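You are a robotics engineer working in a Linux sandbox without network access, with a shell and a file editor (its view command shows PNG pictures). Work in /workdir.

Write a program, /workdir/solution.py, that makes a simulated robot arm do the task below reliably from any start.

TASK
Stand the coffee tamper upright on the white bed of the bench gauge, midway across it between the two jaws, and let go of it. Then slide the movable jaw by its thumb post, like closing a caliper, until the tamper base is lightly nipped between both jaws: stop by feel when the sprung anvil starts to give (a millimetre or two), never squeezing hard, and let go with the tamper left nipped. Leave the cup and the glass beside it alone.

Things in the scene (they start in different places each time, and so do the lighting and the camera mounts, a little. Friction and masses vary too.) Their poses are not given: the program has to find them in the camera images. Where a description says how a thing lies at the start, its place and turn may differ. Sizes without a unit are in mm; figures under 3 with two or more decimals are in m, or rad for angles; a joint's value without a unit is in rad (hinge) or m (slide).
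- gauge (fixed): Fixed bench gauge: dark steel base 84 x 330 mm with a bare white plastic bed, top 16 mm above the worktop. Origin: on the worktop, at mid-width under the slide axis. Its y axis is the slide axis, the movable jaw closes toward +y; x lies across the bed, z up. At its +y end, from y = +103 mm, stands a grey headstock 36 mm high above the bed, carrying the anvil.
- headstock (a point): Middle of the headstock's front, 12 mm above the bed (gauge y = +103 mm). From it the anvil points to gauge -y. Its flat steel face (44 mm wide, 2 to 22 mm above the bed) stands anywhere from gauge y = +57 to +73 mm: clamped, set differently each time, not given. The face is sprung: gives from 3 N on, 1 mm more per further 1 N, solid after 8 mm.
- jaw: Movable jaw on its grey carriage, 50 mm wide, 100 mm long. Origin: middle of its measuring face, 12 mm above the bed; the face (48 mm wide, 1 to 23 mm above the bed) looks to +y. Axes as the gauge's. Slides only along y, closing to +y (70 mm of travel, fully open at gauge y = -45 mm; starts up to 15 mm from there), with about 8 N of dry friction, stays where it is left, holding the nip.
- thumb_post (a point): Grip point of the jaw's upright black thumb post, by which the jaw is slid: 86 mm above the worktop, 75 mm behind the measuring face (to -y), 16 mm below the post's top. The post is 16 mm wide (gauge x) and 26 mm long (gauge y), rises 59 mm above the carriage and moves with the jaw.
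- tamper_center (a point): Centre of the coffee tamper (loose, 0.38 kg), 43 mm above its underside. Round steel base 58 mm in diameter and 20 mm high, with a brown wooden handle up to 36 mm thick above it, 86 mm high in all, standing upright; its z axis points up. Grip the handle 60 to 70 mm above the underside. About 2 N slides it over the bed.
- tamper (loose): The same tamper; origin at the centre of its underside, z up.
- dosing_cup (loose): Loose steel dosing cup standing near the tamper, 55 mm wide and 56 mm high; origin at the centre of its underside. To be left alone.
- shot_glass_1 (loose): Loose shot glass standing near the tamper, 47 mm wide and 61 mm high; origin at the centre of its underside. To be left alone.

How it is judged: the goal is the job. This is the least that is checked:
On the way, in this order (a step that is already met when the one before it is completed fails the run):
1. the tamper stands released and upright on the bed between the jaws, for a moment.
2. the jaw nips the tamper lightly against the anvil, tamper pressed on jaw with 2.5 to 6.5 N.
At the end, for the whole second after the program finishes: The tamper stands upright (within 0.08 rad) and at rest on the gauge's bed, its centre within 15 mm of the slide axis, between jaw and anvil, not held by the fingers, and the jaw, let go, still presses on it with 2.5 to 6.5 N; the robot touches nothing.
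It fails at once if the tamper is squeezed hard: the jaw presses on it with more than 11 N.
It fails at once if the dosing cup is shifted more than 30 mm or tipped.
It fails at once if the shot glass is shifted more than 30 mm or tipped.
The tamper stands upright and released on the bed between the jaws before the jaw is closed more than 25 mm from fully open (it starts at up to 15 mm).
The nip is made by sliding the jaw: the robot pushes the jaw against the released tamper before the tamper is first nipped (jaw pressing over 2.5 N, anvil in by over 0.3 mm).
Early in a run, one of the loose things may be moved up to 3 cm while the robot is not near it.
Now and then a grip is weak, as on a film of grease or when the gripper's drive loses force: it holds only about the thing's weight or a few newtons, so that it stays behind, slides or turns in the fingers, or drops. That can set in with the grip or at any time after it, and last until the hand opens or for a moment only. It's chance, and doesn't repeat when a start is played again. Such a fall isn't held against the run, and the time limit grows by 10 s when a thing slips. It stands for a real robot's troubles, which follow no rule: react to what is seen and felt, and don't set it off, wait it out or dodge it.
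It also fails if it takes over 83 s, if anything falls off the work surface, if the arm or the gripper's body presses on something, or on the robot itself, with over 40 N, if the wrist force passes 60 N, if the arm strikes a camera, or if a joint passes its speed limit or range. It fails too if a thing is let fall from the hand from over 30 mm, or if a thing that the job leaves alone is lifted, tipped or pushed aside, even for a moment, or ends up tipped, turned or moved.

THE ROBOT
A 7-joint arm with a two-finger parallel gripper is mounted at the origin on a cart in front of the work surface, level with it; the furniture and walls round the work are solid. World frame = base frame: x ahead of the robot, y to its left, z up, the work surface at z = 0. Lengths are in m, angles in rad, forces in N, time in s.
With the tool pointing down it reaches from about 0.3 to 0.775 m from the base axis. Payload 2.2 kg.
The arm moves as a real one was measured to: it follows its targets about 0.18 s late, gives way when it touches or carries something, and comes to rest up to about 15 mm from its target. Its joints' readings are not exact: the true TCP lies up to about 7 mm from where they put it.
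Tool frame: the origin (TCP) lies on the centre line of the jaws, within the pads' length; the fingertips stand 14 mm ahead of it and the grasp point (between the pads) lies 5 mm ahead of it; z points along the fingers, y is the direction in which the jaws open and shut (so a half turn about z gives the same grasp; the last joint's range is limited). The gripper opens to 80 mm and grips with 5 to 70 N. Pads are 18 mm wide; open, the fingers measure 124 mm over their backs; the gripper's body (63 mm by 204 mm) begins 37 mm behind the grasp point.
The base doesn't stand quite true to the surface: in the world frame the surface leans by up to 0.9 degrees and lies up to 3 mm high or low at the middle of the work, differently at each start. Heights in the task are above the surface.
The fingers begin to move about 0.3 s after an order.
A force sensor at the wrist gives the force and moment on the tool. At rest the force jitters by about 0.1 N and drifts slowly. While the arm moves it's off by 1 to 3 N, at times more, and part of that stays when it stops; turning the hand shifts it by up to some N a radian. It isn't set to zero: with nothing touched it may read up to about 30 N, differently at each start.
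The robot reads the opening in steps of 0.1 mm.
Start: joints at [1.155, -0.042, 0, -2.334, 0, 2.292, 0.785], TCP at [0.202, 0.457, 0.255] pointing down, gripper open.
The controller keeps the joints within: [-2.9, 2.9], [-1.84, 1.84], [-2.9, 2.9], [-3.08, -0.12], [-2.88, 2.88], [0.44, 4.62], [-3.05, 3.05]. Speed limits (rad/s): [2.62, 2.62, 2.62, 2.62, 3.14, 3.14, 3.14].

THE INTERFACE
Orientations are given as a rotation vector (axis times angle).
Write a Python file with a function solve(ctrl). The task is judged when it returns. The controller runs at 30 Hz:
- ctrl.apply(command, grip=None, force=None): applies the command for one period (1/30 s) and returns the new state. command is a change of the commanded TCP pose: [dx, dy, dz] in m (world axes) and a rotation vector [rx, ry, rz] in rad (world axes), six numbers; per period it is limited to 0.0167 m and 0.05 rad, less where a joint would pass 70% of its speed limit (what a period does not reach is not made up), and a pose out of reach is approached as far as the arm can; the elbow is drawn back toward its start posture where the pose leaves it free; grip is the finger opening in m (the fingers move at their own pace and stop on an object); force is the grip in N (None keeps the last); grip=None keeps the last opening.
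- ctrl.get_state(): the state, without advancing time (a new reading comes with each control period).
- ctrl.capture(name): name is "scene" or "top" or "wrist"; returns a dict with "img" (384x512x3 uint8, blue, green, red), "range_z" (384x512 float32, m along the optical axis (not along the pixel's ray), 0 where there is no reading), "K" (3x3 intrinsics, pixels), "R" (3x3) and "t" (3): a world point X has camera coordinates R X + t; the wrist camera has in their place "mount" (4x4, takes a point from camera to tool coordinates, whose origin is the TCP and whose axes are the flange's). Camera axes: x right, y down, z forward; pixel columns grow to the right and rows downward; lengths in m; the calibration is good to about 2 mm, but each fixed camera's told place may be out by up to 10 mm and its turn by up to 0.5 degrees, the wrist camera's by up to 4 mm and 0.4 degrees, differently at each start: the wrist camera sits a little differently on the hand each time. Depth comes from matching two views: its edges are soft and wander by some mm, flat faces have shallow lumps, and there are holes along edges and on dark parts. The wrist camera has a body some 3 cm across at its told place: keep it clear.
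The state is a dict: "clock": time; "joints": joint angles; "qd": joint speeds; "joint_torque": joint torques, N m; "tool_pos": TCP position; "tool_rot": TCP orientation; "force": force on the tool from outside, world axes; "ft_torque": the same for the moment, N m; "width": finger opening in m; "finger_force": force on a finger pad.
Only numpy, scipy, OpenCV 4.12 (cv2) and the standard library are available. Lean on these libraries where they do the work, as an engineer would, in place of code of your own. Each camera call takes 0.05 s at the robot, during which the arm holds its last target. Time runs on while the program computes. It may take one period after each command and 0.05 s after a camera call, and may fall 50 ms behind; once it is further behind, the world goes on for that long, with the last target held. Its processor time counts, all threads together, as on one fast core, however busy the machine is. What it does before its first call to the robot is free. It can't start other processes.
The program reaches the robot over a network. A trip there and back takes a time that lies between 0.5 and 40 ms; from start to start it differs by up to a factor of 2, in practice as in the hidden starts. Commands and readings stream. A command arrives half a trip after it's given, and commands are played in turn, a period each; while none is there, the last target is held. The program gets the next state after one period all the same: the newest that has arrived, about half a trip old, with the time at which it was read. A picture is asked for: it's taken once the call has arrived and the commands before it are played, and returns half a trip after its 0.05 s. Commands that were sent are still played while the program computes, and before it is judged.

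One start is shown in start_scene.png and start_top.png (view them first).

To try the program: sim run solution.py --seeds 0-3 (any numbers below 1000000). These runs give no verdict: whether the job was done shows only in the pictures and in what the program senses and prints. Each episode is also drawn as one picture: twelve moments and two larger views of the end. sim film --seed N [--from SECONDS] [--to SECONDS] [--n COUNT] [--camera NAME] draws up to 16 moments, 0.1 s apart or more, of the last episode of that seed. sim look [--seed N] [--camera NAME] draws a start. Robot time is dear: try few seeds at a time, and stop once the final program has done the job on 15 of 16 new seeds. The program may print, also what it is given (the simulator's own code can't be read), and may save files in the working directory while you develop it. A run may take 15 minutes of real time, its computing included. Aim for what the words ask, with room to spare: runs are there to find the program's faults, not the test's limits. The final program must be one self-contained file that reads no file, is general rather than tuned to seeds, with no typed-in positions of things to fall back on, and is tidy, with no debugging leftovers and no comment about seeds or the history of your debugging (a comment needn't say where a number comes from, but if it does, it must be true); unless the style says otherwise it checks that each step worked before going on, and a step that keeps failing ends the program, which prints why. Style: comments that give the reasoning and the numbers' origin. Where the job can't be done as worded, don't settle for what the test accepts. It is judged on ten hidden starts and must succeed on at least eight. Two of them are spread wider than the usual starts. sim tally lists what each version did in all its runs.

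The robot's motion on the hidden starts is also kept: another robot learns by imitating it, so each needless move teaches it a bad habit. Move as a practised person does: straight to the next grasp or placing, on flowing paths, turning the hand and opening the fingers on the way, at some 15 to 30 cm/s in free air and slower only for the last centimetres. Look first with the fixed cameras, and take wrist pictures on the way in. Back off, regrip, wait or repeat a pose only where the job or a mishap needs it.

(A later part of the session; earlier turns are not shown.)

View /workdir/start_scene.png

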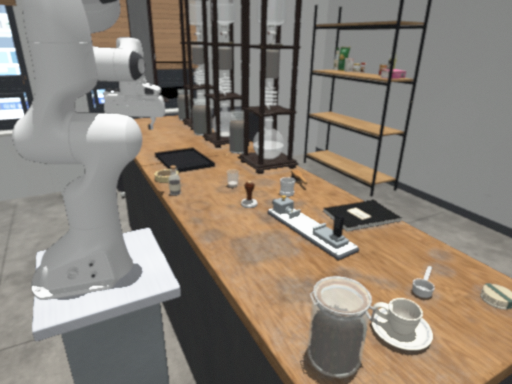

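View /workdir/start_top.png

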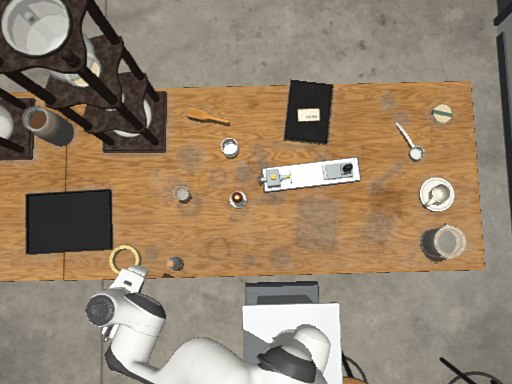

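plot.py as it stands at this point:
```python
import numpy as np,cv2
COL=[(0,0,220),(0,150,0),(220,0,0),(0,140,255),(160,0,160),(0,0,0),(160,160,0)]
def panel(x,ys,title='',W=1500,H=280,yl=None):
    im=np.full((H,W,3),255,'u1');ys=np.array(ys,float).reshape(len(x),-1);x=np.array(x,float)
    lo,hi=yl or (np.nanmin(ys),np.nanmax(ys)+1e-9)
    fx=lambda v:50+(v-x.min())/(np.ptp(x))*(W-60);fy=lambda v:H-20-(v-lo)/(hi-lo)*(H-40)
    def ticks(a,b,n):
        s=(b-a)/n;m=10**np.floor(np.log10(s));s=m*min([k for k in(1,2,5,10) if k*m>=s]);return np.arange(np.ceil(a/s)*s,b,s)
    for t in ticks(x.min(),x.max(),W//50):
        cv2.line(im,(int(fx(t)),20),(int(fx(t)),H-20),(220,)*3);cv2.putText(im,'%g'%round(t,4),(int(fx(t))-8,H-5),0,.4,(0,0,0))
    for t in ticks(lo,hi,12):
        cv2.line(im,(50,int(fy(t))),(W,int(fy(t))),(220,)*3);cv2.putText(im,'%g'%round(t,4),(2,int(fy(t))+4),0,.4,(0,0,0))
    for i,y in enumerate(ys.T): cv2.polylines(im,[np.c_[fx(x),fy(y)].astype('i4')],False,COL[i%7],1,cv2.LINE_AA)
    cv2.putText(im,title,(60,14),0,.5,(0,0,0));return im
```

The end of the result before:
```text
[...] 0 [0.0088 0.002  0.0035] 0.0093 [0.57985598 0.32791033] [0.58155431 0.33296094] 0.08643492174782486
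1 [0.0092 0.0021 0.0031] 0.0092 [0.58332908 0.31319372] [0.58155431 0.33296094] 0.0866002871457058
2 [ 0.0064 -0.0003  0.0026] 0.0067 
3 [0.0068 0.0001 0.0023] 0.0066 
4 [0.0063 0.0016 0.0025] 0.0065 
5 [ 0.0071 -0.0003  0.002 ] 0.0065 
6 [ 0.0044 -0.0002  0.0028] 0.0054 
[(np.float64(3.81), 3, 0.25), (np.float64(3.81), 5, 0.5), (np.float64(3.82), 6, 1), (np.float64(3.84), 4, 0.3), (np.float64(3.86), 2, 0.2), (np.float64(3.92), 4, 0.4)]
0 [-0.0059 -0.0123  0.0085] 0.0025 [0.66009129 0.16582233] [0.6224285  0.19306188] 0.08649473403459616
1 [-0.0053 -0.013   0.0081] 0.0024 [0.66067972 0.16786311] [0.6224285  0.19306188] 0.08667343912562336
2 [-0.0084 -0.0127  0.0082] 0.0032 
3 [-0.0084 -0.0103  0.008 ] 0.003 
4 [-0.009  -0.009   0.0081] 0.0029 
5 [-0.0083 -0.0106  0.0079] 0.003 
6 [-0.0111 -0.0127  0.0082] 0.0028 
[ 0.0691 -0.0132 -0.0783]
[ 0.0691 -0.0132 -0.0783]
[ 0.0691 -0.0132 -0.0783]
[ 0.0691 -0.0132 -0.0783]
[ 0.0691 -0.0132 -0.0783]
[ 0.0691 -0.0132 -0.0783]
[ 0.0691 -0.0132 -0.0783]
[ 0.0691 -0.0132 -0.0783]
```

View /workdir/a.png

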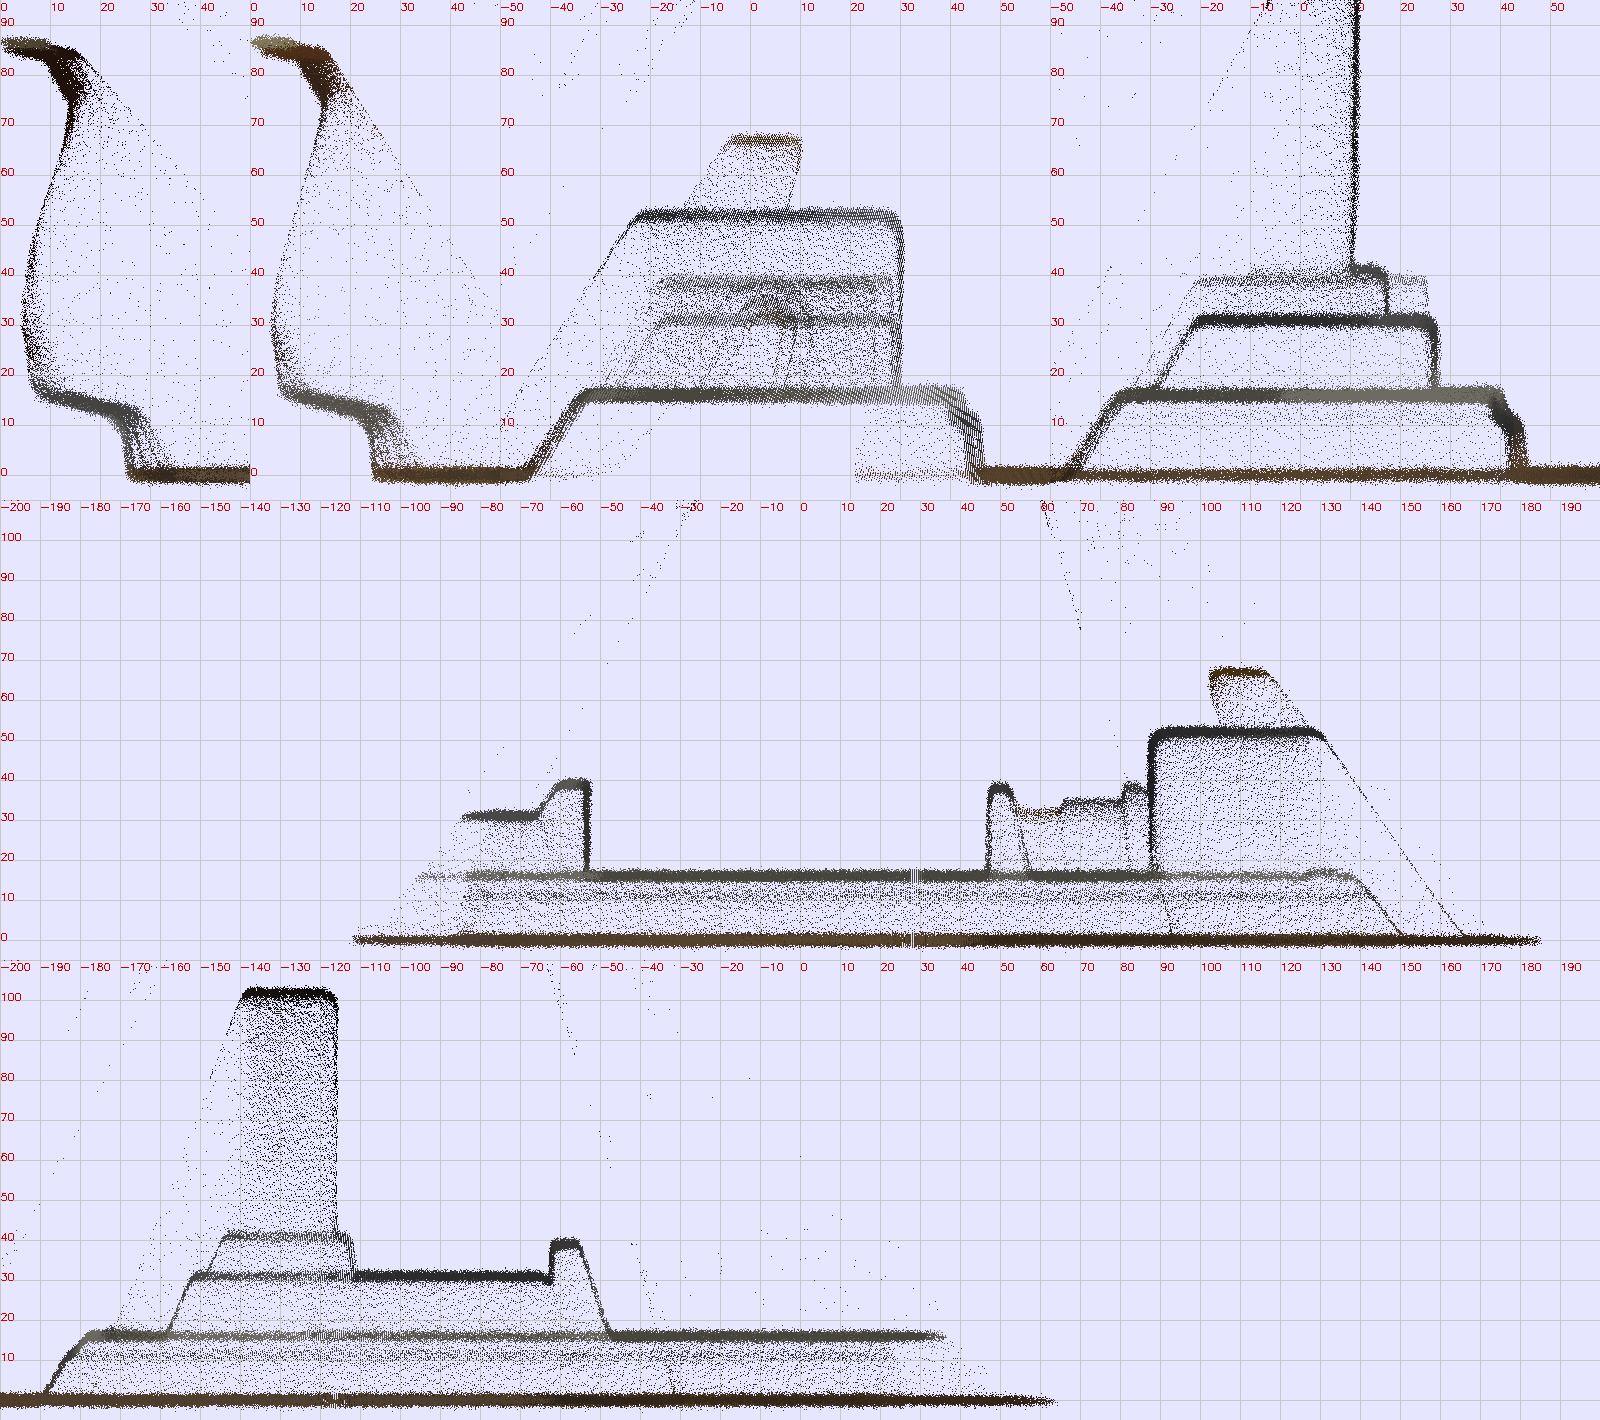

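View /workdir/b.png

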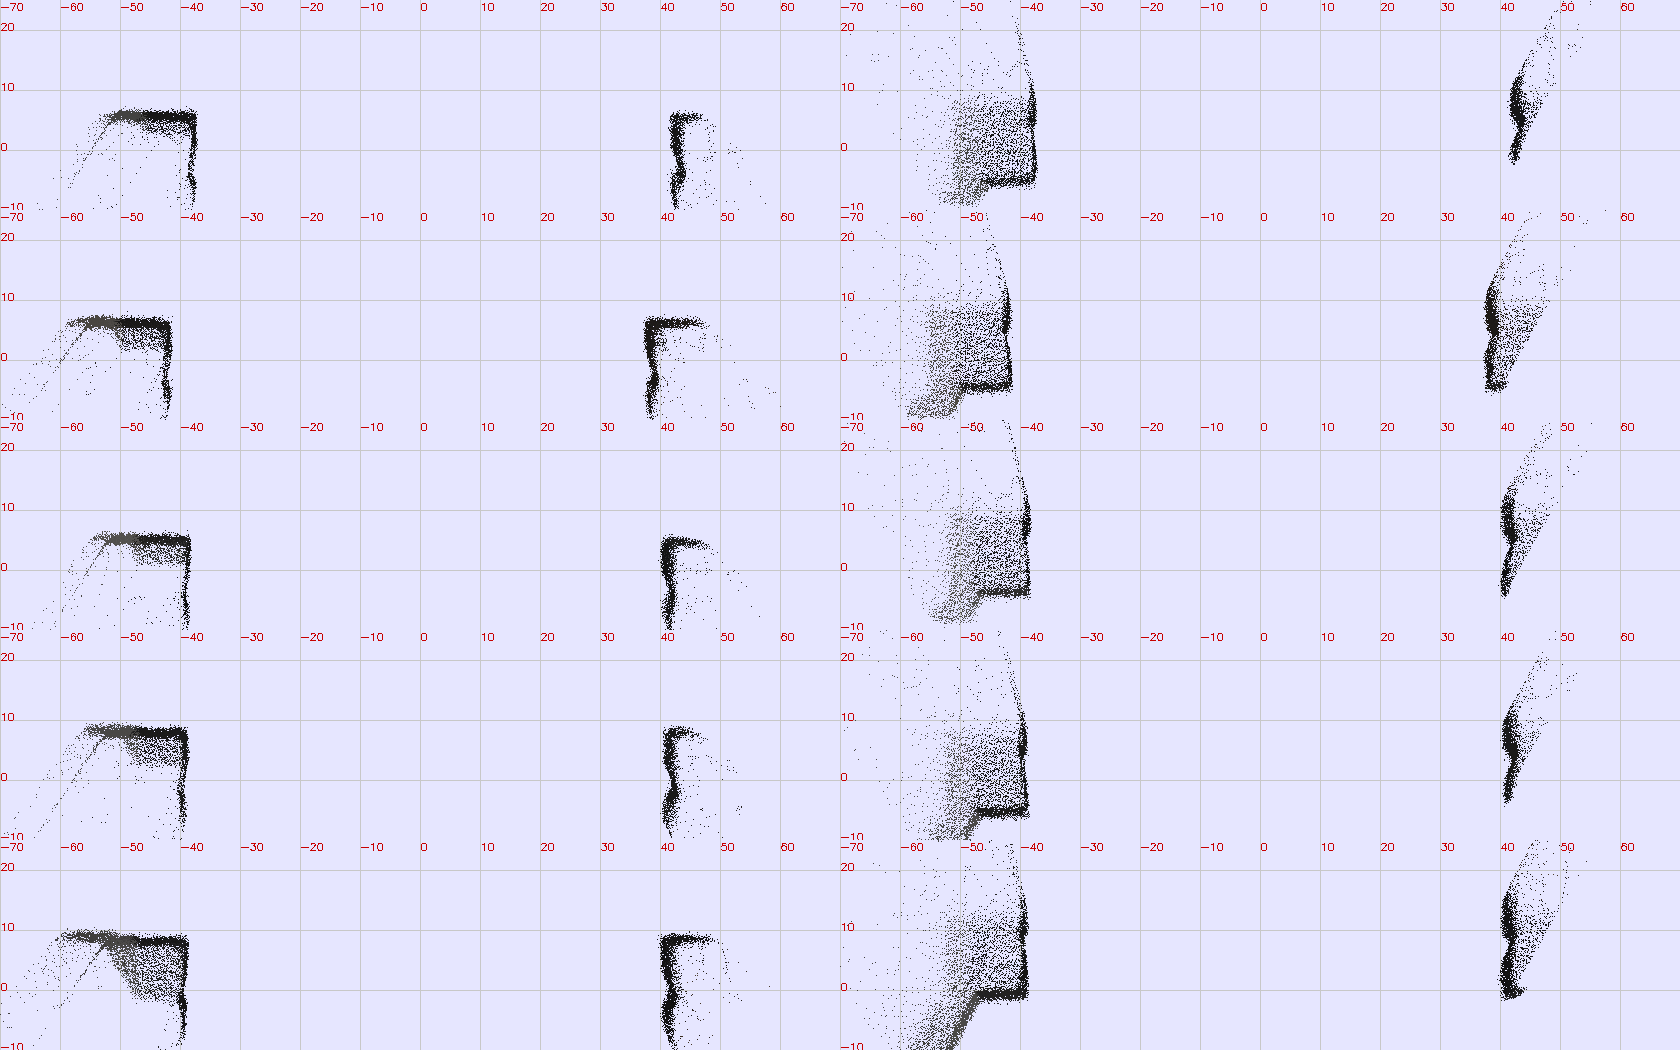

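```bash
cd /workdir; cat > solution.py <<'E'
"""Stand the tamper on the bench gauge, then nip it lightly with the sliding jaw."""
from collections import deque
from dataclasses import dataclass

import cv2
import numpy as np
from scipy.spatial import cKDTree
from scipy.spatial.transform import Rotation

DT = 1 / 30
UP = np.array([0.0, 0.0, 1.0])

BED_TOP = 0.016
GAUGE_HALF = np.array([0.042, 0.165])
JAW_TOP, ANVIL_TOP, HEADSTOCK_TOP, POST_TOP = 0.039, 0.038, 0.052, 0.102
POST_BEHIND_FACE, POST_GRIP, POST_LENGTH = 0.075, 0.086, 0.026
BASE_RADIUS, TAMPER_HEIGHT, HANDLE_GRIP = 0.029, 0.086, 0.066
TAMPER_WEIGHT = 0.38 * 9.81
GRASP_AHEAD, TIP_AHEAD, PAD_WIDTH = 0.005, 0.014, 0.018
JAW_THICK, ANVIL_THICK, KNOB_TOP = 0.008, 0.005, 0.067
HANDLE_OPENING, POST_OPENING = 0.062, 0.050


class Mishap(Exception):
    """A step did not work; the message says how that showed."""


def axes(yaw):
    return Rotation.from_euler("z", yaw).as_matrix()


def hand_rotation(yaw):
    return Rotation.from_euler("xz", [np.pi, yaw])


def nearest_half_turn(yaw, near):
    return near + (yaw - near + np.pi / 2) % np.pi - np.pi / 2


def camera_points(shot, step):
    depth = shot["range_z"]
    v, u = np.nonzero(depth[::step, ::step] > 0)
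    v, u = v * step, u * step
    rays = np.c_[u, v, np.ones(len(u))] @ np.linalg.inv(shot["K"]).T
    return rays * depth[v, u, None], shot["img"][v, u].astype(np.float32)


def densest(points, radius):
    points = points.reshape(len(points), -1)
    seeds = points[:: len(points) // 200 + 1]
    counts = cKDTree(seeds).query_ball_point(seeds, radius, return_length=True)
    return np.linalg.norm(points - seeds[counts.argmax()], axis=1) <= radius


class Cloud:
    def __init__(self, points, colours):
        self.points, self.colours = points, colours
        low = points[np.abs(points[:, 2]) < 0.04][::10]
        if len(low) < 100:
            raise Mishap("the worktop is not in view")
        design = np.c_[low[:, :2], np.ones(len(low))]
        self.plane = np.array([0.0, 0.0, np.percentile(low[:, 2], 20)])
        for band in (0.008, 0.008, 0.006, 0.005):
            on = np.abs(low[:, 2] - design @ self.plane) < band
            self.plane = np.linalg.lstsq(design[on], low[on, 2], rcond=None)[0]
        self.height = points[:, 2] - self.worktop(points)

    def worktop(self, p):
        return p[..., :2] @ self.plane[:2] + self.plane[2]

    def brown(self):
        blue, green, red = self.colours.T
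        return (red > 1.5 * green) & (red > 1.9 * blue) & (red > 30)


@dataclass
class Gauge:
    origin: np.ndarray
    yaw: float
    jaw: float = -0.038
    anvil: float = 0.065

    def local(self, points):
        return (points - self.origin) @ axes(self.yaw)

    def at(self, y, height):
        return self.origin + axes(self.yaw) @ [0.0, y, height]

    @property
    def hand_yaw(self):
        return nearest_half_turn(self.yaw, 0.0)


def survey(ctrl):
    shot = ctrl.capture("top")
    K, R, t = (np.asarray(shot[key]) for key in ("K", "R", "t"))
    points, colours = camera_points(shot, 1)
    points = (points - t) @ R
    keep = (points[:, 0] > 0.27) & (np.hypot(points[:, 0], points[:, 1]) < 0.95)
    cloud = Cloud(points[keep], colours[keep])

    cell = 0.005
    xy = np.dstack(np.mgrid[0.2:0.9:cell, -0.6:0.6:cell])
    pixels = (np.dstack([xy, cloud.worktop(xy) + BED_TOP]) @ R.T + t) @ K.T
    pixels = (pixels[..., :2] / pixels[..., 2:]).astype(np.float32)
    white = cv2.remap(shot["img"], pixels, None, cv2.INTER_LINEAR).min(axis=2).astype(np.float32)
    offsets = np.dstack(np.mgrid[-38:39, -38:39]) * cell
    matches = []
    for yaw in np.radians(np.arange(-90, 90, 3)):
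        outside = (np.abs(offsets @ axes(yaw)[:2, :2]) - GAUGE_HALF).max(axis=2)
        bed = outside < -0.003
        rim = (outside < 0.013) & ~bed
        score = cv2.filter2D(white, -1, (bed / bed.sum() - rim / rim.sum()).astype(np.float32))
        matches.append((score.max(), yaw, xy.reshape(-1, 2)[score.argmax()]))
    contrast, yaw, centre = max(matches, key=lambda match: match[0])
    if contrast < 40:
        raise Mishap("the top camera does not show the gauge")
    gauge = Gauge(np.r_[centre, cloud.worktop(centre)], yaw)
    x, y, _ = gauge.local(cloud.points).T
    black = (np.abs(x) < 0.025) & (np.abs(y) < 0.15) & (cloud.colours.max(axis=1) < 70)
    if black.any() and np.median(y[black]) > 0:
        gauge.yaw += np.pi
    gauge.origin = gauge.at(0.010, 0.0)

    handle = cloud.points[cloud.brown() & (cloud.height > 0.05) & (cloud.height < 0.10)]
    if len(handle) < 8:
        raise Mishap("the top camera does not show the tamper")
    spot = handle[densest(handle[:, :2], 0.025), :2].mean(axis=0)
    return cloud, gauge, np.r_[spot, cloud.worktop(spot)]


def mount_error(shot):
    mount = np.asarray(shot["mount"])
    x, y, z = (camera_points(shot, 1)[0] @ mount[:3, :3].T + mount[:3, 3]).T
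    finger = (z < 0.012) & (np.abs(x) < 0.02)
    x, y, z = x[finger], y[finger], z[finger]
    side = np.median(x[densest(x, 0.001)])
    inner = x < side - 0.007
    left, right = np.median(y[inner & (y < 0)]), np.median(y[inner & (y > 0)])
    ledge = (y < left - 0.002) & (y > left - 0.006)
    return np.array([side - PAD_WIDTH / 2, (left + right) / 2, np.percentile(z[ledge], 15) + 0.004])


def find_tamper(cloud, guess):
    near = np.linalg.norm(cloud.points[:, :2] - guess[:2], axis=1) < 0.08
    handle = cloud.points[near & cloud.brown() & (cloud.height > 0.06) & (cloud.height < 0.11)]
    if len(handle) < 30:
        raise Mishap("the wrist camera does not show the tamper")
    spot = handle[densest(handle[:, :2], 0.025), :2].mean(axis=0)
    knob = cloud.points[np.linalg.norm(cloud.points[:, :2] - spot, axis=1) < 0.024]
    top = np.percentile(knob[:, 2], 95)
    crown = knob[np.abs(knob[:, 2] - top) < 0.003]
    return np.r_[crown[:, :2].mean(axis=0), top - TAMPER_HEIGHT]


def find_gauge(cloud, guess):
    h = cloud.height
    x, y, _ = guess.local(cloud.points).T
    side = np.sign(np.cos(guess.yaw - guess.hand_yaw))
    wall = (h > 0.003) & (h < 0.009) & (np.abs(side * x - GAUGE_HALF[0]) < 0.035) & (np.abs(y) < 0.12)
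    if wall.sum() < 40:
        raise Mishap("the wrist camera does not show the gauge")
    x, y = x[wall], y[wall]
    on = densest(x, 0.005)
    for band in (0.003, 0.002, 0.0015):
        slope, offset = np.polyfit(y[on], x[on], 1)
        on = np.abs(x - slope * y - offset) < band
    origin = guess.origin + axes(guess.yaw)[:, 0] * (offset - side * GAUGE_HALF[0])
    origin[2] = cloud.worktop(origin)
    gauge = Gauge(origin, guess.yaw - np.arctan(slope))
    x, y, _ = gauge.local(cloud.points).T

    def plate(name, top, expected):
        on = (np.abs(h - top) < 0.002) & (np.abs(np.abs(x) - 0.015) < 0.005) & (np.abs(y - expected) < 0.033)
        if on.sum() < 8:
            raise Mishap(f"the wrist camera does not show the {name}")
        centre = np.median(y[on][densest(y[on], 0.004)])
        return y[on & (np.abs(y - centre) < 0.005)].mean()

    gauge.jaw = plate("jaw", JAW_TOP, guess.jaw - JAW_THICK / 2) + JAW_THICK / 2
    gauge.anvil = plate("anvil", ANVIL_TOP, guess.anvil + ANVIL_THICK / 2) - ANVIL_THICK / 2
    return gauge


class Arm:
    LAG = 6

    def __init__(self, ctrl):
        self.ctrl = ctrl
        self.state = ctrl.get_state()
        self.sent = self.pos.copy(), Rotation.from_rotvec(self.state["tool_rot"])
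        tool_x = self.sent[1].apply([1, 0, 0])
        self.goal = np.r_[self.pos, np.arctan2(tool_x[1], tool_x[0])]
        self.strokes = []
        self.path = deque([self.goal.copy()] * 10, maxlen=10)
        self.forces = deque([self.state["force"]] * 30, maxlen=30)
        self.trim = np.zeros(3)
        self.time = 0.0
        self.fingers = {}
        self.mount_error = mount_error(ctrl.capture("wrist"))

    @property
    def pos(self):
        return np.asarray(self.state["tool_pos"])

    def force(self, samples):
        return np.mean(list(self.forces)[-samples:], axis=0)

    def go(self, pos, yaw=None, seconds=None, delay=0.0):
        goal = np.r_[pos, self.goal[3] if yaw is None else yaw]
        change = goal - self.goal
        if seconds is None:
            way = np.linalg.norm(change[:3])
            seconds = max(0.3, 2.8 * np.sqrt(way), way / 0.19, abs(change[3]) / 0.7)
        self.strokes.append((self.time + delay, seconds, change))
        self.goal = goal
        return seconds

    def remaining(self):
        return max((start + seconds - self.time for start, seconds, _ in self.strokes), default=0.0)

    def halt(self):
        self.goal, self.strokes = self.path[-self.LAG].copy(), []

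    def tick(self, trim=(1, 1, 1)):
        self.time += DT
        self.strokes = [s for s in self.strokes if s[0] + s[1] > self.time]
        pose = self.goal.copy()
        for start, seconds, change in self.strokes:
            u = max(0.0, (self.time - start) / seconds)
            pose -= change * (1 - u**3 * (10 - 15 * u + 6 * u * u))
        self.path.append(pose)
        due = np.mean(list(self.path)[:5], axis=0)[:3]
        error = np.clip(due - self.pos, -0.008, 0.008)
        self.trim = np.clip(self.trim + 3.0 * DT * error * trim, -0.02, 0.02)
        pos, turn = pose[:3] + self.trim, hand_rotation(pose[3])
        shift, twist = pos - self.sent[0], (turn * self.sent[1].inv()).as_rotvec()
        shift *= 0.016 / max(0.016, np.linalg.norm(shift))
        twist *= 0.049 / max(0.049, np.linalg.norm(twist))
        self.state = self.ctrl.apply(np.r_[shift, twist], **self.fingers)
        self.sent = self.sent[0] + shift, Rotation.from_rotvec(twist) * self.sent[1]
        self.forces.append(self.state["force"])

    def run(self, leave=0.0, watch=None):
        while self.remaining() > leave:
            self.tick()
            if watch:
                watch()

    def wait(self, seconds, trim=(0, 0, 0)):
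        for _ in range(round(seconds / DT)):
            self.tick(trim)

    def set_fingers(self, opening, force=None):
        self.fingers = {"grip": opening, "force": force}

    def close(self, force):
        self.set_fingers(0.0, force)
        start, widths = self.state["width"], deque(maxlen=4)
        for _ in range(60):
            self.tick((1, 1, 1) if self.state["finger_force"] < 1 else (0, 0, 0))
            widths.append(self.state["width"])
            if widths[0] < start - 0.003 and np.ptp(widths) < 0.0003:
                break
        return widths[-1]

    def release(self, opening):
        held = self.state["width"]
        self.set_fingers(opening)
        for _ in range(45):
            self.tick((0, 0, 0))
            if self.state["width"] > min(held + 0.008, opening - 0.002):
                return
        raise Mishap("the fingers do not open")

    def look(self):
        before = self.state
        shot = self.ctrl.capture("wrist")
        self.state = after = self.ctrl.get_state()
        share = np.clip(0.05 / max(after["clock"] - before["clock"], 1e-3), 0, 1)
        pos = after["tool_pos"] + share * (before["tool_pos"] - after["tool_pos"])
        turn = Rotation.from_rotvec([before["tool_rot"], after["tool_rot"]]).mean([share, 1 - share])
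        mount = np.asarray(shot["mount"])
        points, colours = camera_points(shot, 2)
        points = points @ mount[:3, :3].T + mount[:3, 3] - self.mount_error
        finger = (points[:, 2] < 0.03) & (np.abs(points[:, 0]) < 0.02) & (np.abs(points[:, 1]) > after["width"] / 2 - 0.003)
        return Cloud(points[~finger] @ turn.as_matrix().T + pos, colours[~finger])


def pick(arm, tamper, gauge):
    arm.set_fingers(HANDLE_OPENING, 40)
    seconds = arm.go(tamper + 0.19 * UP, gauge.hand_yaw)
    arm.go(tamper + 0.12 * UP, seconds=1.2, delay=seconds - 0.7)
    for leave in (0.55, 0.15):
        arm.run(leave)
        tamper = find_tamper(arm.look(), tamper)
        print("tamper", arm.state["clock"], tamper.round(4))
        seconds = arm.go(tamper + 0.12 * UP)
    arm.go(tamper + (HANDLE_GRIP + GRASP_AHEAD) * UP, seconds=0.8, delay=seconds - 0.3)
    arm.run(0.05)
    width = arm.close(40)
    print("width", width, (arm.pos - arm.goal[:3]).round(4))
    return tamper


def solve(ctrl):
    cloud, gauge, tamper = survey(ctrl)
    tamper[2] = gauge.origin[2] = 0
    arm = Arm(ctrl)
    print(gauge, tamper, arm.mount_error)
    tamper = pick(arm, tamper, gauge)
    hang = arm.pos[2] - tamper[2]
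    level = tamper[2] + KNOB_TOP + 0.02 + hang
    arm.go(np.r_[arm.goal[:2], level], seconds=0.9)
    arm.go(np.r_[gauge.at(0.014, 0)[:2], level], gauge.hand_yaw, delay=0.45)
    arm.run(0.1)
    gauge = find_gauge(arm.look(), gauge)
    print(gauge)
    middle = (gauge.jaw + gauge.anvil) / 2
    arm.go(np.r_[gauge.at(middle, 0)[:2], level], gauge.hand_yaw)
    arm.go(gauge.at(middle, BED_TOP + 0.010 + hang), seconds=0.9)
    arm.run(0.25)
    carried = arm.force(30)[2]
    for _ in range(60):
        arm.goal[2] -= 0.02 * DT
        arm.tick((1, 1, 0))
        if arm.force(2)[2] > carried + 3.0:
            break
    arm.halt()
    print("down", arm.state["clock"], gauge.local(arm.pos) - [0, middle, hang + BED_TOP])
    arm.release(POST_OPENING + 0.006)
    over = POST_TOP + TIP_AHEAD + 0.018
    arm.go(gauge.at(middle, over), seconds=0.6)
    arm.run(0.1)
    cloud = arm.look()
    gauge = find_gauge(cloud, gauge)
    tamper = gauge.local(find_tamper(cloud, gauge.at(middle, 0)))
    print(gauge, tamper)
    seconds = arm.go(gauge.at(gauge.jaw - POST_BEHIND_FACE, over), gauge.hand_yaw)
    arm.go(gauge.at(gauge.jaw - POST_BEHIND_FACE, POST_GRIP + GRASP_AHEAD), seconds=0.7, delay=seconds - 0.25)
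    arm.run(0.05)
    zero = arm.force(15)
    width = arm.close(20)
    print("post", arm.state["clock"], width, gauge.local(arm.pos) - gauge.local(arm.goal[:3]))
    A = axes(gauge.yaw)
    nip = gauge.anvil - 2 * BASE_RADIUS - POST_BEHIND_FACE
    ctrl.note = dict(origin=gauge.origin, yaw=gauge.yaw, nip=nip, zero=zero, t0=arm.state["clock"])
    for _ in range(600):
        s = gauge.local(arm.pos)[1] - nip
        f = (arm.force(3) - zero) @ A
        if s > 0.004 or f[1] < -22:
            break
        v = 0.015 if s < -0.008 else 0.004
        arm.goal[:3] += A @ [0.001 * f[0], v, 0.001 * f[2]] * DT
        arm.tick((0, 0, 0))
    arm.halt()
    arm.wait(1.0)
    arm.release(POST_OPENING)
    arm.go(arm.pos + 0.05 * UP)
    arm.run()
E
cat > wrap.txt <<'E'


_solve = solve
def solve(ctrl):
    import pickle, traceback, zlib
    class W:
        log=[];pics=[];note=None
        def apply(s,c,**k):
            st=ctrl.apply(c,**k);s.log.append(dict(st,cmd=np.array(c)));return st
        def get_state(s): return ctrl.get_state()
        def capture(s,n):
            b=ctrl.get_state();c=ctrl.capture(n);s.pics.append((n,c,b,ctrl.get_state()));return c
    w=W();arms=[];init=Arm.__init__
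    def i2(s,*a): arms.append(s);init(s,*a)
    Arm.__init__=i2
    gs=[];fg=find_gauge
    def f2(*a,**k):
        g=fg(*a,**k);gs.append(g);return g
    globals()['find_gauge']=f2
    try:
        _solve(w);print('END',ctrl.get_state()['clock'])
        a=arms[0];g=gs[1];a.go(g.at((g.jaw+g.anvil)/2,.135));a.run();a.wait(.6)
        r=[fg(a.look(),Gauge(g.origin,g.yaw,g.anvil-.057,g.anvil)) for _ in range(3)]
        print('AUDIT give',[round((q.anvil-g.anvil)*1e3,2) for q in r],'gap',[round((q.anvil-q.jaw)*1e3,2) for q in r])
    except Exception: print(traceback.format_exc())
    name='data/r_%d.pkl'%(zlib.crc32(np.array(w.pics[0][1]['t']).tobytes())%100000)
    pickle.dump((w.log,w.pics,w.note,[vars(g) for g in gs]),open(name,'wb'));print(name)
E
cat > run.sh <<'E'
cat solution.py ${2:-/dev/null} wrap.txt > dev.py; sim run dev.py --seeds $1 > out.txt; grep -v -e 'drawn' -e printed: -e 'data/r_' out.txt
awk '/^seed [0-9]+:/{s=$2+0} /data\/r_/{system("mv "$1" data/run"s".pkl")}' out.txt; grep drawn out.txt | tail -1
E
cat > pl.py <<'E'
import sys,pickle
from plot import *
from solution import axes
P=[]
for s in sys.argv[1:]:
    log,pics,n,gs=pickle.load(open(f'data/run{s}.pkl','rb'));A=lambda k:np.array([l[k] for l in log]);t=A('clock')
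    P.append(panel(t,np.c_[A('force')-A('force')[0],A('width')*100,A('finger_force')/10,A('tool_pos')[:,2]*100],f'{s} F, width cm, ff/10, z cm',H=300))
    if n:
        R=axes(n['yaw']);y=((A('tool_pos')-n['origin'])@R[:,1]-n['nip'])*1e3;F=-(A('force')-n['zero'])@R;k=(t>n['t0']-.5)&(A('tool_pos')[:,2]<.11)
        c=np.cumsum(A('cmd')[:,:3],0)@R[:,1]*1e3;c+=y[k][0]-c[k][0]
        P.append(np.hstack([panel(y[k],F[k,1],'F(y)',W=750,H=300),panel(t[k],np.c_[F[k,1],y[k],c[k]-y[k]],'F,y,cmd-y',W=750,H=300,yl=(-10,22))]))
cv2.imwrite('a.png',np.vstack(P))
E
sh run.sh 0-2; python pl.py 0 1 2
```

View /workdir/a.png

```text
seed 0: ran (25.41 s, 0.15 s of it while the program computed)
  peaks (forces smoothed over 0.04 s; joint_speed as a share of its limit): {'wrist_N': 14.34, 'joint_speed': 0.25}
    Gauge(origin=array([0.63858368, 0.0393358 , 0.        ]), yaw=np.float64(-0.3665191429188092), jaw=-0.038, anvil=0.065) [0.58188419 0.33351527 0.        ] [-0.00351184  0.00245189 -0.00126362]
    tamper 2.45 [0.5816 0.3301 0.0083]
    tamper 2.9167 [0.5821 0.3302 0.0078]
    width 0.0339 [ 0.0008  0.0005 -0.0024]
    Gauge(origin=array([0.6383605 , 0.03942148, 0.00577782]), yaw=np.float64(-0.32500953237766117), jaw=np.float64(-0.04073171300661656), anvil=np.float64(0.05969818485075327))
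    down 8.0417 [ 0.00198019  0.00150015 -0.00060377]
    Gauge(origin=array([0.63764785, 0.03966161, 0.00561496]), yaw=np.float64(-0.3244187067557321), jaw=np.float64(-0.0405007015301594), anvil=np.float64(0.05990484676361606)) [0.00993241 0.01096317 0.01390928]
    post 11.2333 0.026099999999999998 [-0.00034391 -0.00080743  0.00103473]
    END 22.5333
    AUDIT give [np.float64(2.29), np.float64(2.2), np.float64(2.07)] gap [np.float64(56.68), np.float64(56.71), np.float64(56.46)]
seed 1: ran (24.9 s, 0.17 s of it while the program computed)
  peaks (forces smoothed over 0.04 s; joint_speed as a share of its limit): {'wrist_N': 13.72, 'joint_speed': 0.41}
    Gauge(origin=array([0.52190983, 0.04951057, 0.        ]), yaw=np.float64(0.3141592653589793), jaw=-0.038, anvil=0.065) [0.62280003 0.19269512 0.        ] [-0.00305341 -0.00169163 -0.00061037]
    tamper 2.9417 [0.664  0.1638 0.0022]
    tamper 3.5 [0.6641 0.164  0.002 ]
    width 0.0348 [0.0033 0.0005 0.0002]
    Gauge(origin=array([0.52816055, 0.05154155, 0.002822  ]), yaw=np.float64(0.3275319326164631), jaw=np.float64(-0.0612325063051298), anvil=np.float64(0.03916490871915056))
    down 7.8583 [-0.00031337  0.00067557  0.00418959]
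    Gauge(origin=array([0.5277181 , 0.05139122, 0.00338871]), yaw=np.float64(0.3304884081018904), jaw=np.float64(-0.06010371969963624), anvil=np.float64(0.03973148259270116)) [ 0.00664584 -0.01240247  0.0145836 ]
    post 11.0583 0.025949999999999997 [ 0.00465156 -0.00153668 -0.00208876]
    END 22.025
    AUDIT give [np.float64(1.42), np.float64(1.29), np.float64(1.31)] gap [np.float64(56.32), np.float64(56.13), np.float64(56.03)]
seed 2: ran (25.11 s, 0.16 s of it while the program computed)
  peaks (forces smoothed over 0.04 s; joint_speed as a share of its limit): {'wrist_N': 14.27, 'joint_speed': 0.34}
    Gauge(origin=array([ 0.48258819, -0.02534074,  0.        ]), yaw=np.float64(-0.2617993877991494), jaw=-0.038, anvil=0.065) [0.60622296 0.27196711 0.        ] [-0.00414727  0.00137499  0.0002075 ]
    tamper 2.6583 [0.618  0.2714 0.006 ]
    tamper 3.1167 [0.6188 0.2719 0.0054]
    width 0.03465 [ 0.0034  0.0011 -0.0005]
    Gauge(origin=array([ 0.48153199, -0.02505773,  0.00210569]), yaw=np.float64(-0.2747706022183393), jaw=np.float64(-0.045378542808239414), anvil=np.float64(0.05434470580892758))
    down 8.1083 [ 0.00041916  0.00048077 -0.00100609]
    Gauge(origin=array([ 0.48091796, -0.02488464,  0.00239738]), yaw=np.float64(-0.27272714625541095), jaw=np.float64(-0.04416764686450747), anvil=np.float64(0.05500520086426216)) [0.00734845 0.00433374 0.01374252]
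    post 11.3083 0.025949999999999997 [-4.92186105e-05 -1.08443155e-03 -1.55959827e-05]
    END 22.2417
    AUDIT give [np.float64(2.04), np.float64(2.15), np.float64(1.94)] gap [np.float64(56.6), np.float64(56.79), np.float64(56.49)]
3 run
seed 2 drawn, picture: /workdir/pics/film_13_2.png
```

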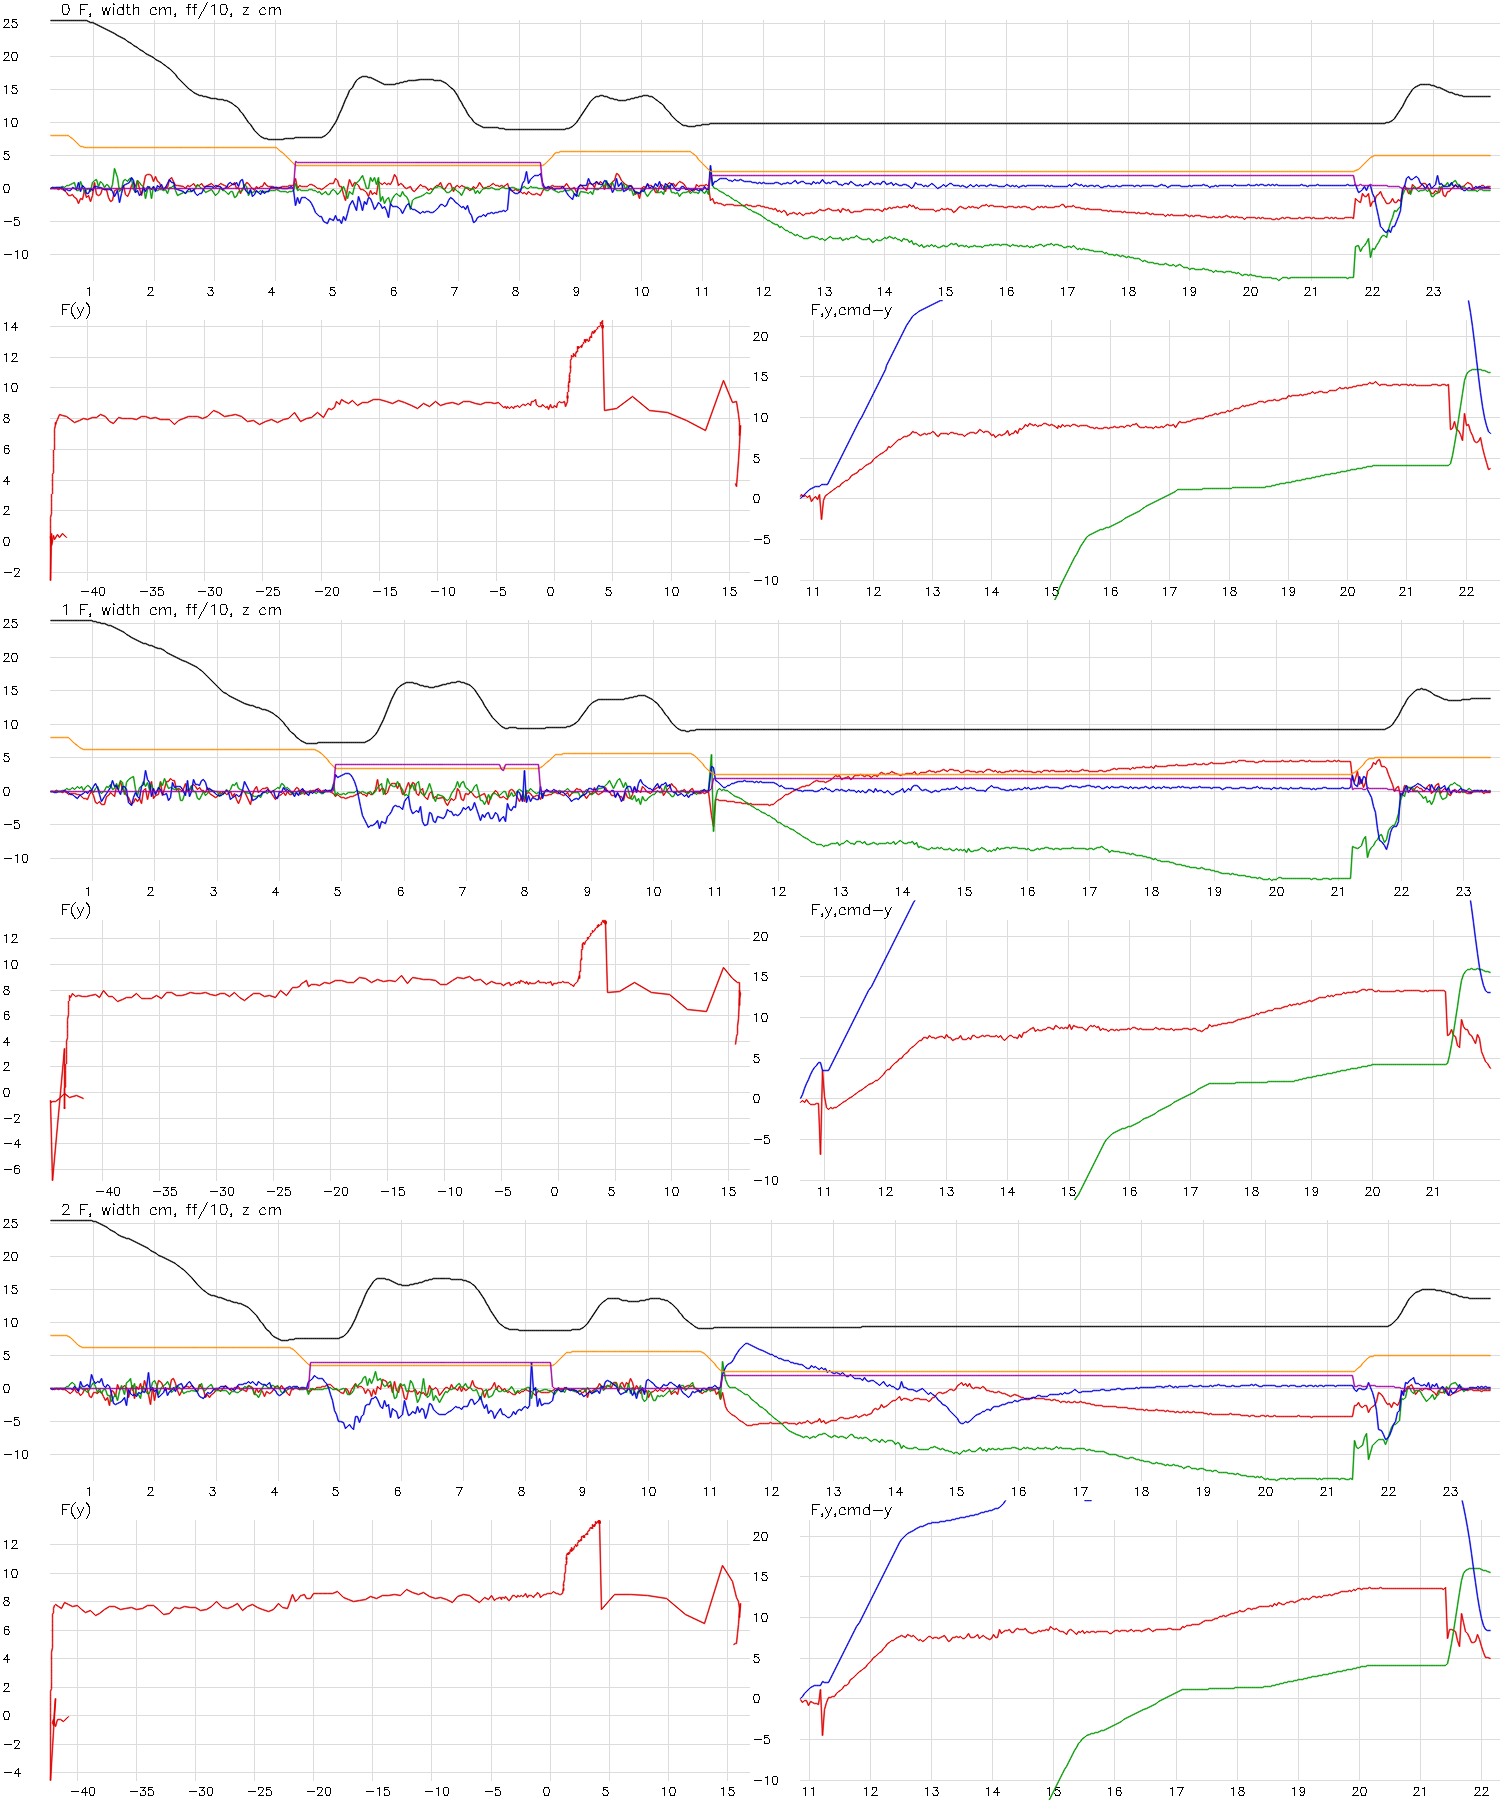

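```bash
cd /workdir; cat > t.py <<'E'
from solution import *
import pickle
from scipy.optimize import least_squares
np.set_printoptions(precision=2,suppress=True,linewidth=150)
E=[]
for i in range(8):
    d=pickle.load(open(f'data/start{i}.pkl','rb'));E.append(mount_error(d['wrist'])*1e3)
    class C:
        def capture(s,n):return d[n]
    cl,g,t=survey(C());P=cl.points[(cl.height>.09)&(cl.points[:,0]>.5)&(cl.points[:,1]>.37)];P=P[np.argsort(np.linalg.norm(P[:,:2]-[.6,.33],axis=1))[5]]
    k=(np.linalg.norm(cl.points[:,:2]-t[:2],axis=1)<.016);c=cl.colours[k]
    print(E[-1],P,np.percentile(c[:,2]/c[:,1],[25,50,75]),np.percentile(c[:,2]/c[:,0],[25,50,75]))
print(np.mean(E,0),np.std(E,0))
def cloud(c,s):
    M=np.array(c['mount']);p,col=camera_points(c,1);p=p@M[:3,:3].T+M[:3,3];return Cloud(Rotation.from_rotvec(s['tool_rot']).apply(p)+s['tool_pos'],col)
for n in(632,524):
    log,pics,g,tp=pickle.load(open(f'data/ex1_{n}.pkl','rb'));cl=cloud(*pics[1]);t=find_tamper(cl,np.r_[tp,0])
    r=np.linalg.norm(cl.points[:,:2]-t[:2],axis=1);k=(r<.034)&(abs(cl.height-.006)<.003)
    ce=least_squares(lambda c:np.linalg.norm(cl.points[k,:2]-c,axis=1)-.029,t[:2],loss='cauchy',f_scale=.0005).x;print((ce-t[:2])*1e3)
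    r=np.linalg.norm(cl.points[:,:2]-ce,axis=1)*1e3;h=cl.height*1e3;f=(cl.points[:,0]-ce[0])>.6*r/1e3
    print([(z,round(float(np.median(r[f&(r<32)&(abs(h-z)<1)])),1)) for z in(4,8,10,12,14,16,18,20,24,30,36,42,48,54,60,64,68,72,76,80,82,84,86)])
    c=cl.colours[(r<19)&(h>55)&(h<84)];print(np.percentile(c[:,2]/c[:,1],[10,50,90]),np.percentile(c[:,2]/c[:,0],[10,50,90]))
    c=cl.colours[abs(h)<2];print(' table',np.percentile(c[:,2]/c[:,1],[10,50,99]),np.percentile(c[:,2]/c[:,0],[10,50,99]))
ims=[]
for s in range(3):
    log,pics,n,gs=pickle.load(open(f'data/run{s}.pkl','rb'));ims.append(np.hstack([pics[i][1]['img'] for i in(4,5,6)]));print([round(p[3]['clock']-p[2]['clock'],3) for p in pics])
cv2.imwrite('a.png',np.vstack(ims))
E
python t.py
```

View /workdir/a.png

```text
[-3.47  2.51 -1.21] [0.69 0.42 0.51] [1.08 1.71 2.11] [1.31 2.88 4.74]
[-2.99 -1.75 -0.64] [0.68 0.44 0.25] [1.04 1.32 2.07] [1.17 1.81 4.46]
[-4.05  1.33  0.29] [0.69 0.42 0.77] [1.1  1.51 1.99] [1.37 2.44 4.46]
[-1.17  1.15 -1.56] [0.67 0.42 0.77] [1.02 1.37 2.06] [1.21 2.23 4.2 ]
[-0.74  0.69  2.92] [0.68 0.43 0.5 ] [1.02 1.4  2.06] [1.15 1.97 4.11]
[1.19 1.31 1.79] [0.68 0.41 0.75] [1.15 1.81 2.33] [1.43 2.96 6.31]
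[-1.38  2.23 -2.84] [0.69 0.42 0.52] [1.04 1.34 1.76] [1.1  1.7  3.35]
[-1.22 -0.19 -1.06] [0.67 0.42 0.76] [1.23 1.96 2.47] [1.61 3.78 8.73]
[-1.73  0.91 -0.29] [1.59 1.28 1.75]
[-1.22 -1.62]
[(4, 29.4), (8, 28.6), (10, 27.6), (12, 25.2), (14, 20.2), (16, 14.2), (18, 11.2), (20, 10.5), (24, 9.8), (30, 8.7), (36, 8.9), (42, 9.6), (48, 10.8), (54, 12.8), (60, 14.9), (64, 16.1), (68, 17.1), (72, 17.7), (76, 17.3), (80, 15.0), (82, 13.8), (84, 10.6), (86, 5.5)]
[1.67 1.78 1.94] [2.5  2.95 3.76]
 table [1.19 1.24 1.34] [1.5  1.68 2.11]
[-1.03 -2.34]
[(4, 29.4), (8, 28.6), (10, 27.6), (12, 25.1), (14, 20.5), (16, 14.6), (18, 11.2), (20, 10.5), (24, 9.9), (30, 9.3), (36, 11.5), (42, 12.8), (48, 14.2), (54, 16.7), (60, 16.4), (64, 17.6), (68, 18.2), (72, 18.3), (76, 18.3), (80, 15.9), (82, 14.6), (84, 11.2), (86, 6.3)]
[1.37 1.56 1.65] [1.76 2.4  2.91]
 table [1.22 1.27 1.38] [1.57 1.86 2.22]
[0.058, 0.05, 0.058, 0.067, 0.058, 0.058, 0.067, 0.05, 0.058]
[0.058, 0.058, 0.058, 0.058, 0.058, 0.067, 0.067, 0.058, 0.05]
[0.058, 0.05, 0.058, 0.058, 0.058, 0.067, 0.058, 0.058, 0.05]
/workdir/t.py:12: RuntimeWarning: divide by zero encountered in divide
  print(E[-1],P,np.percentile(c[:,2]/c[:,1],[25,50,75]),np.percentile(c[:,2]/c[:,0],[25,50,75]))
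```

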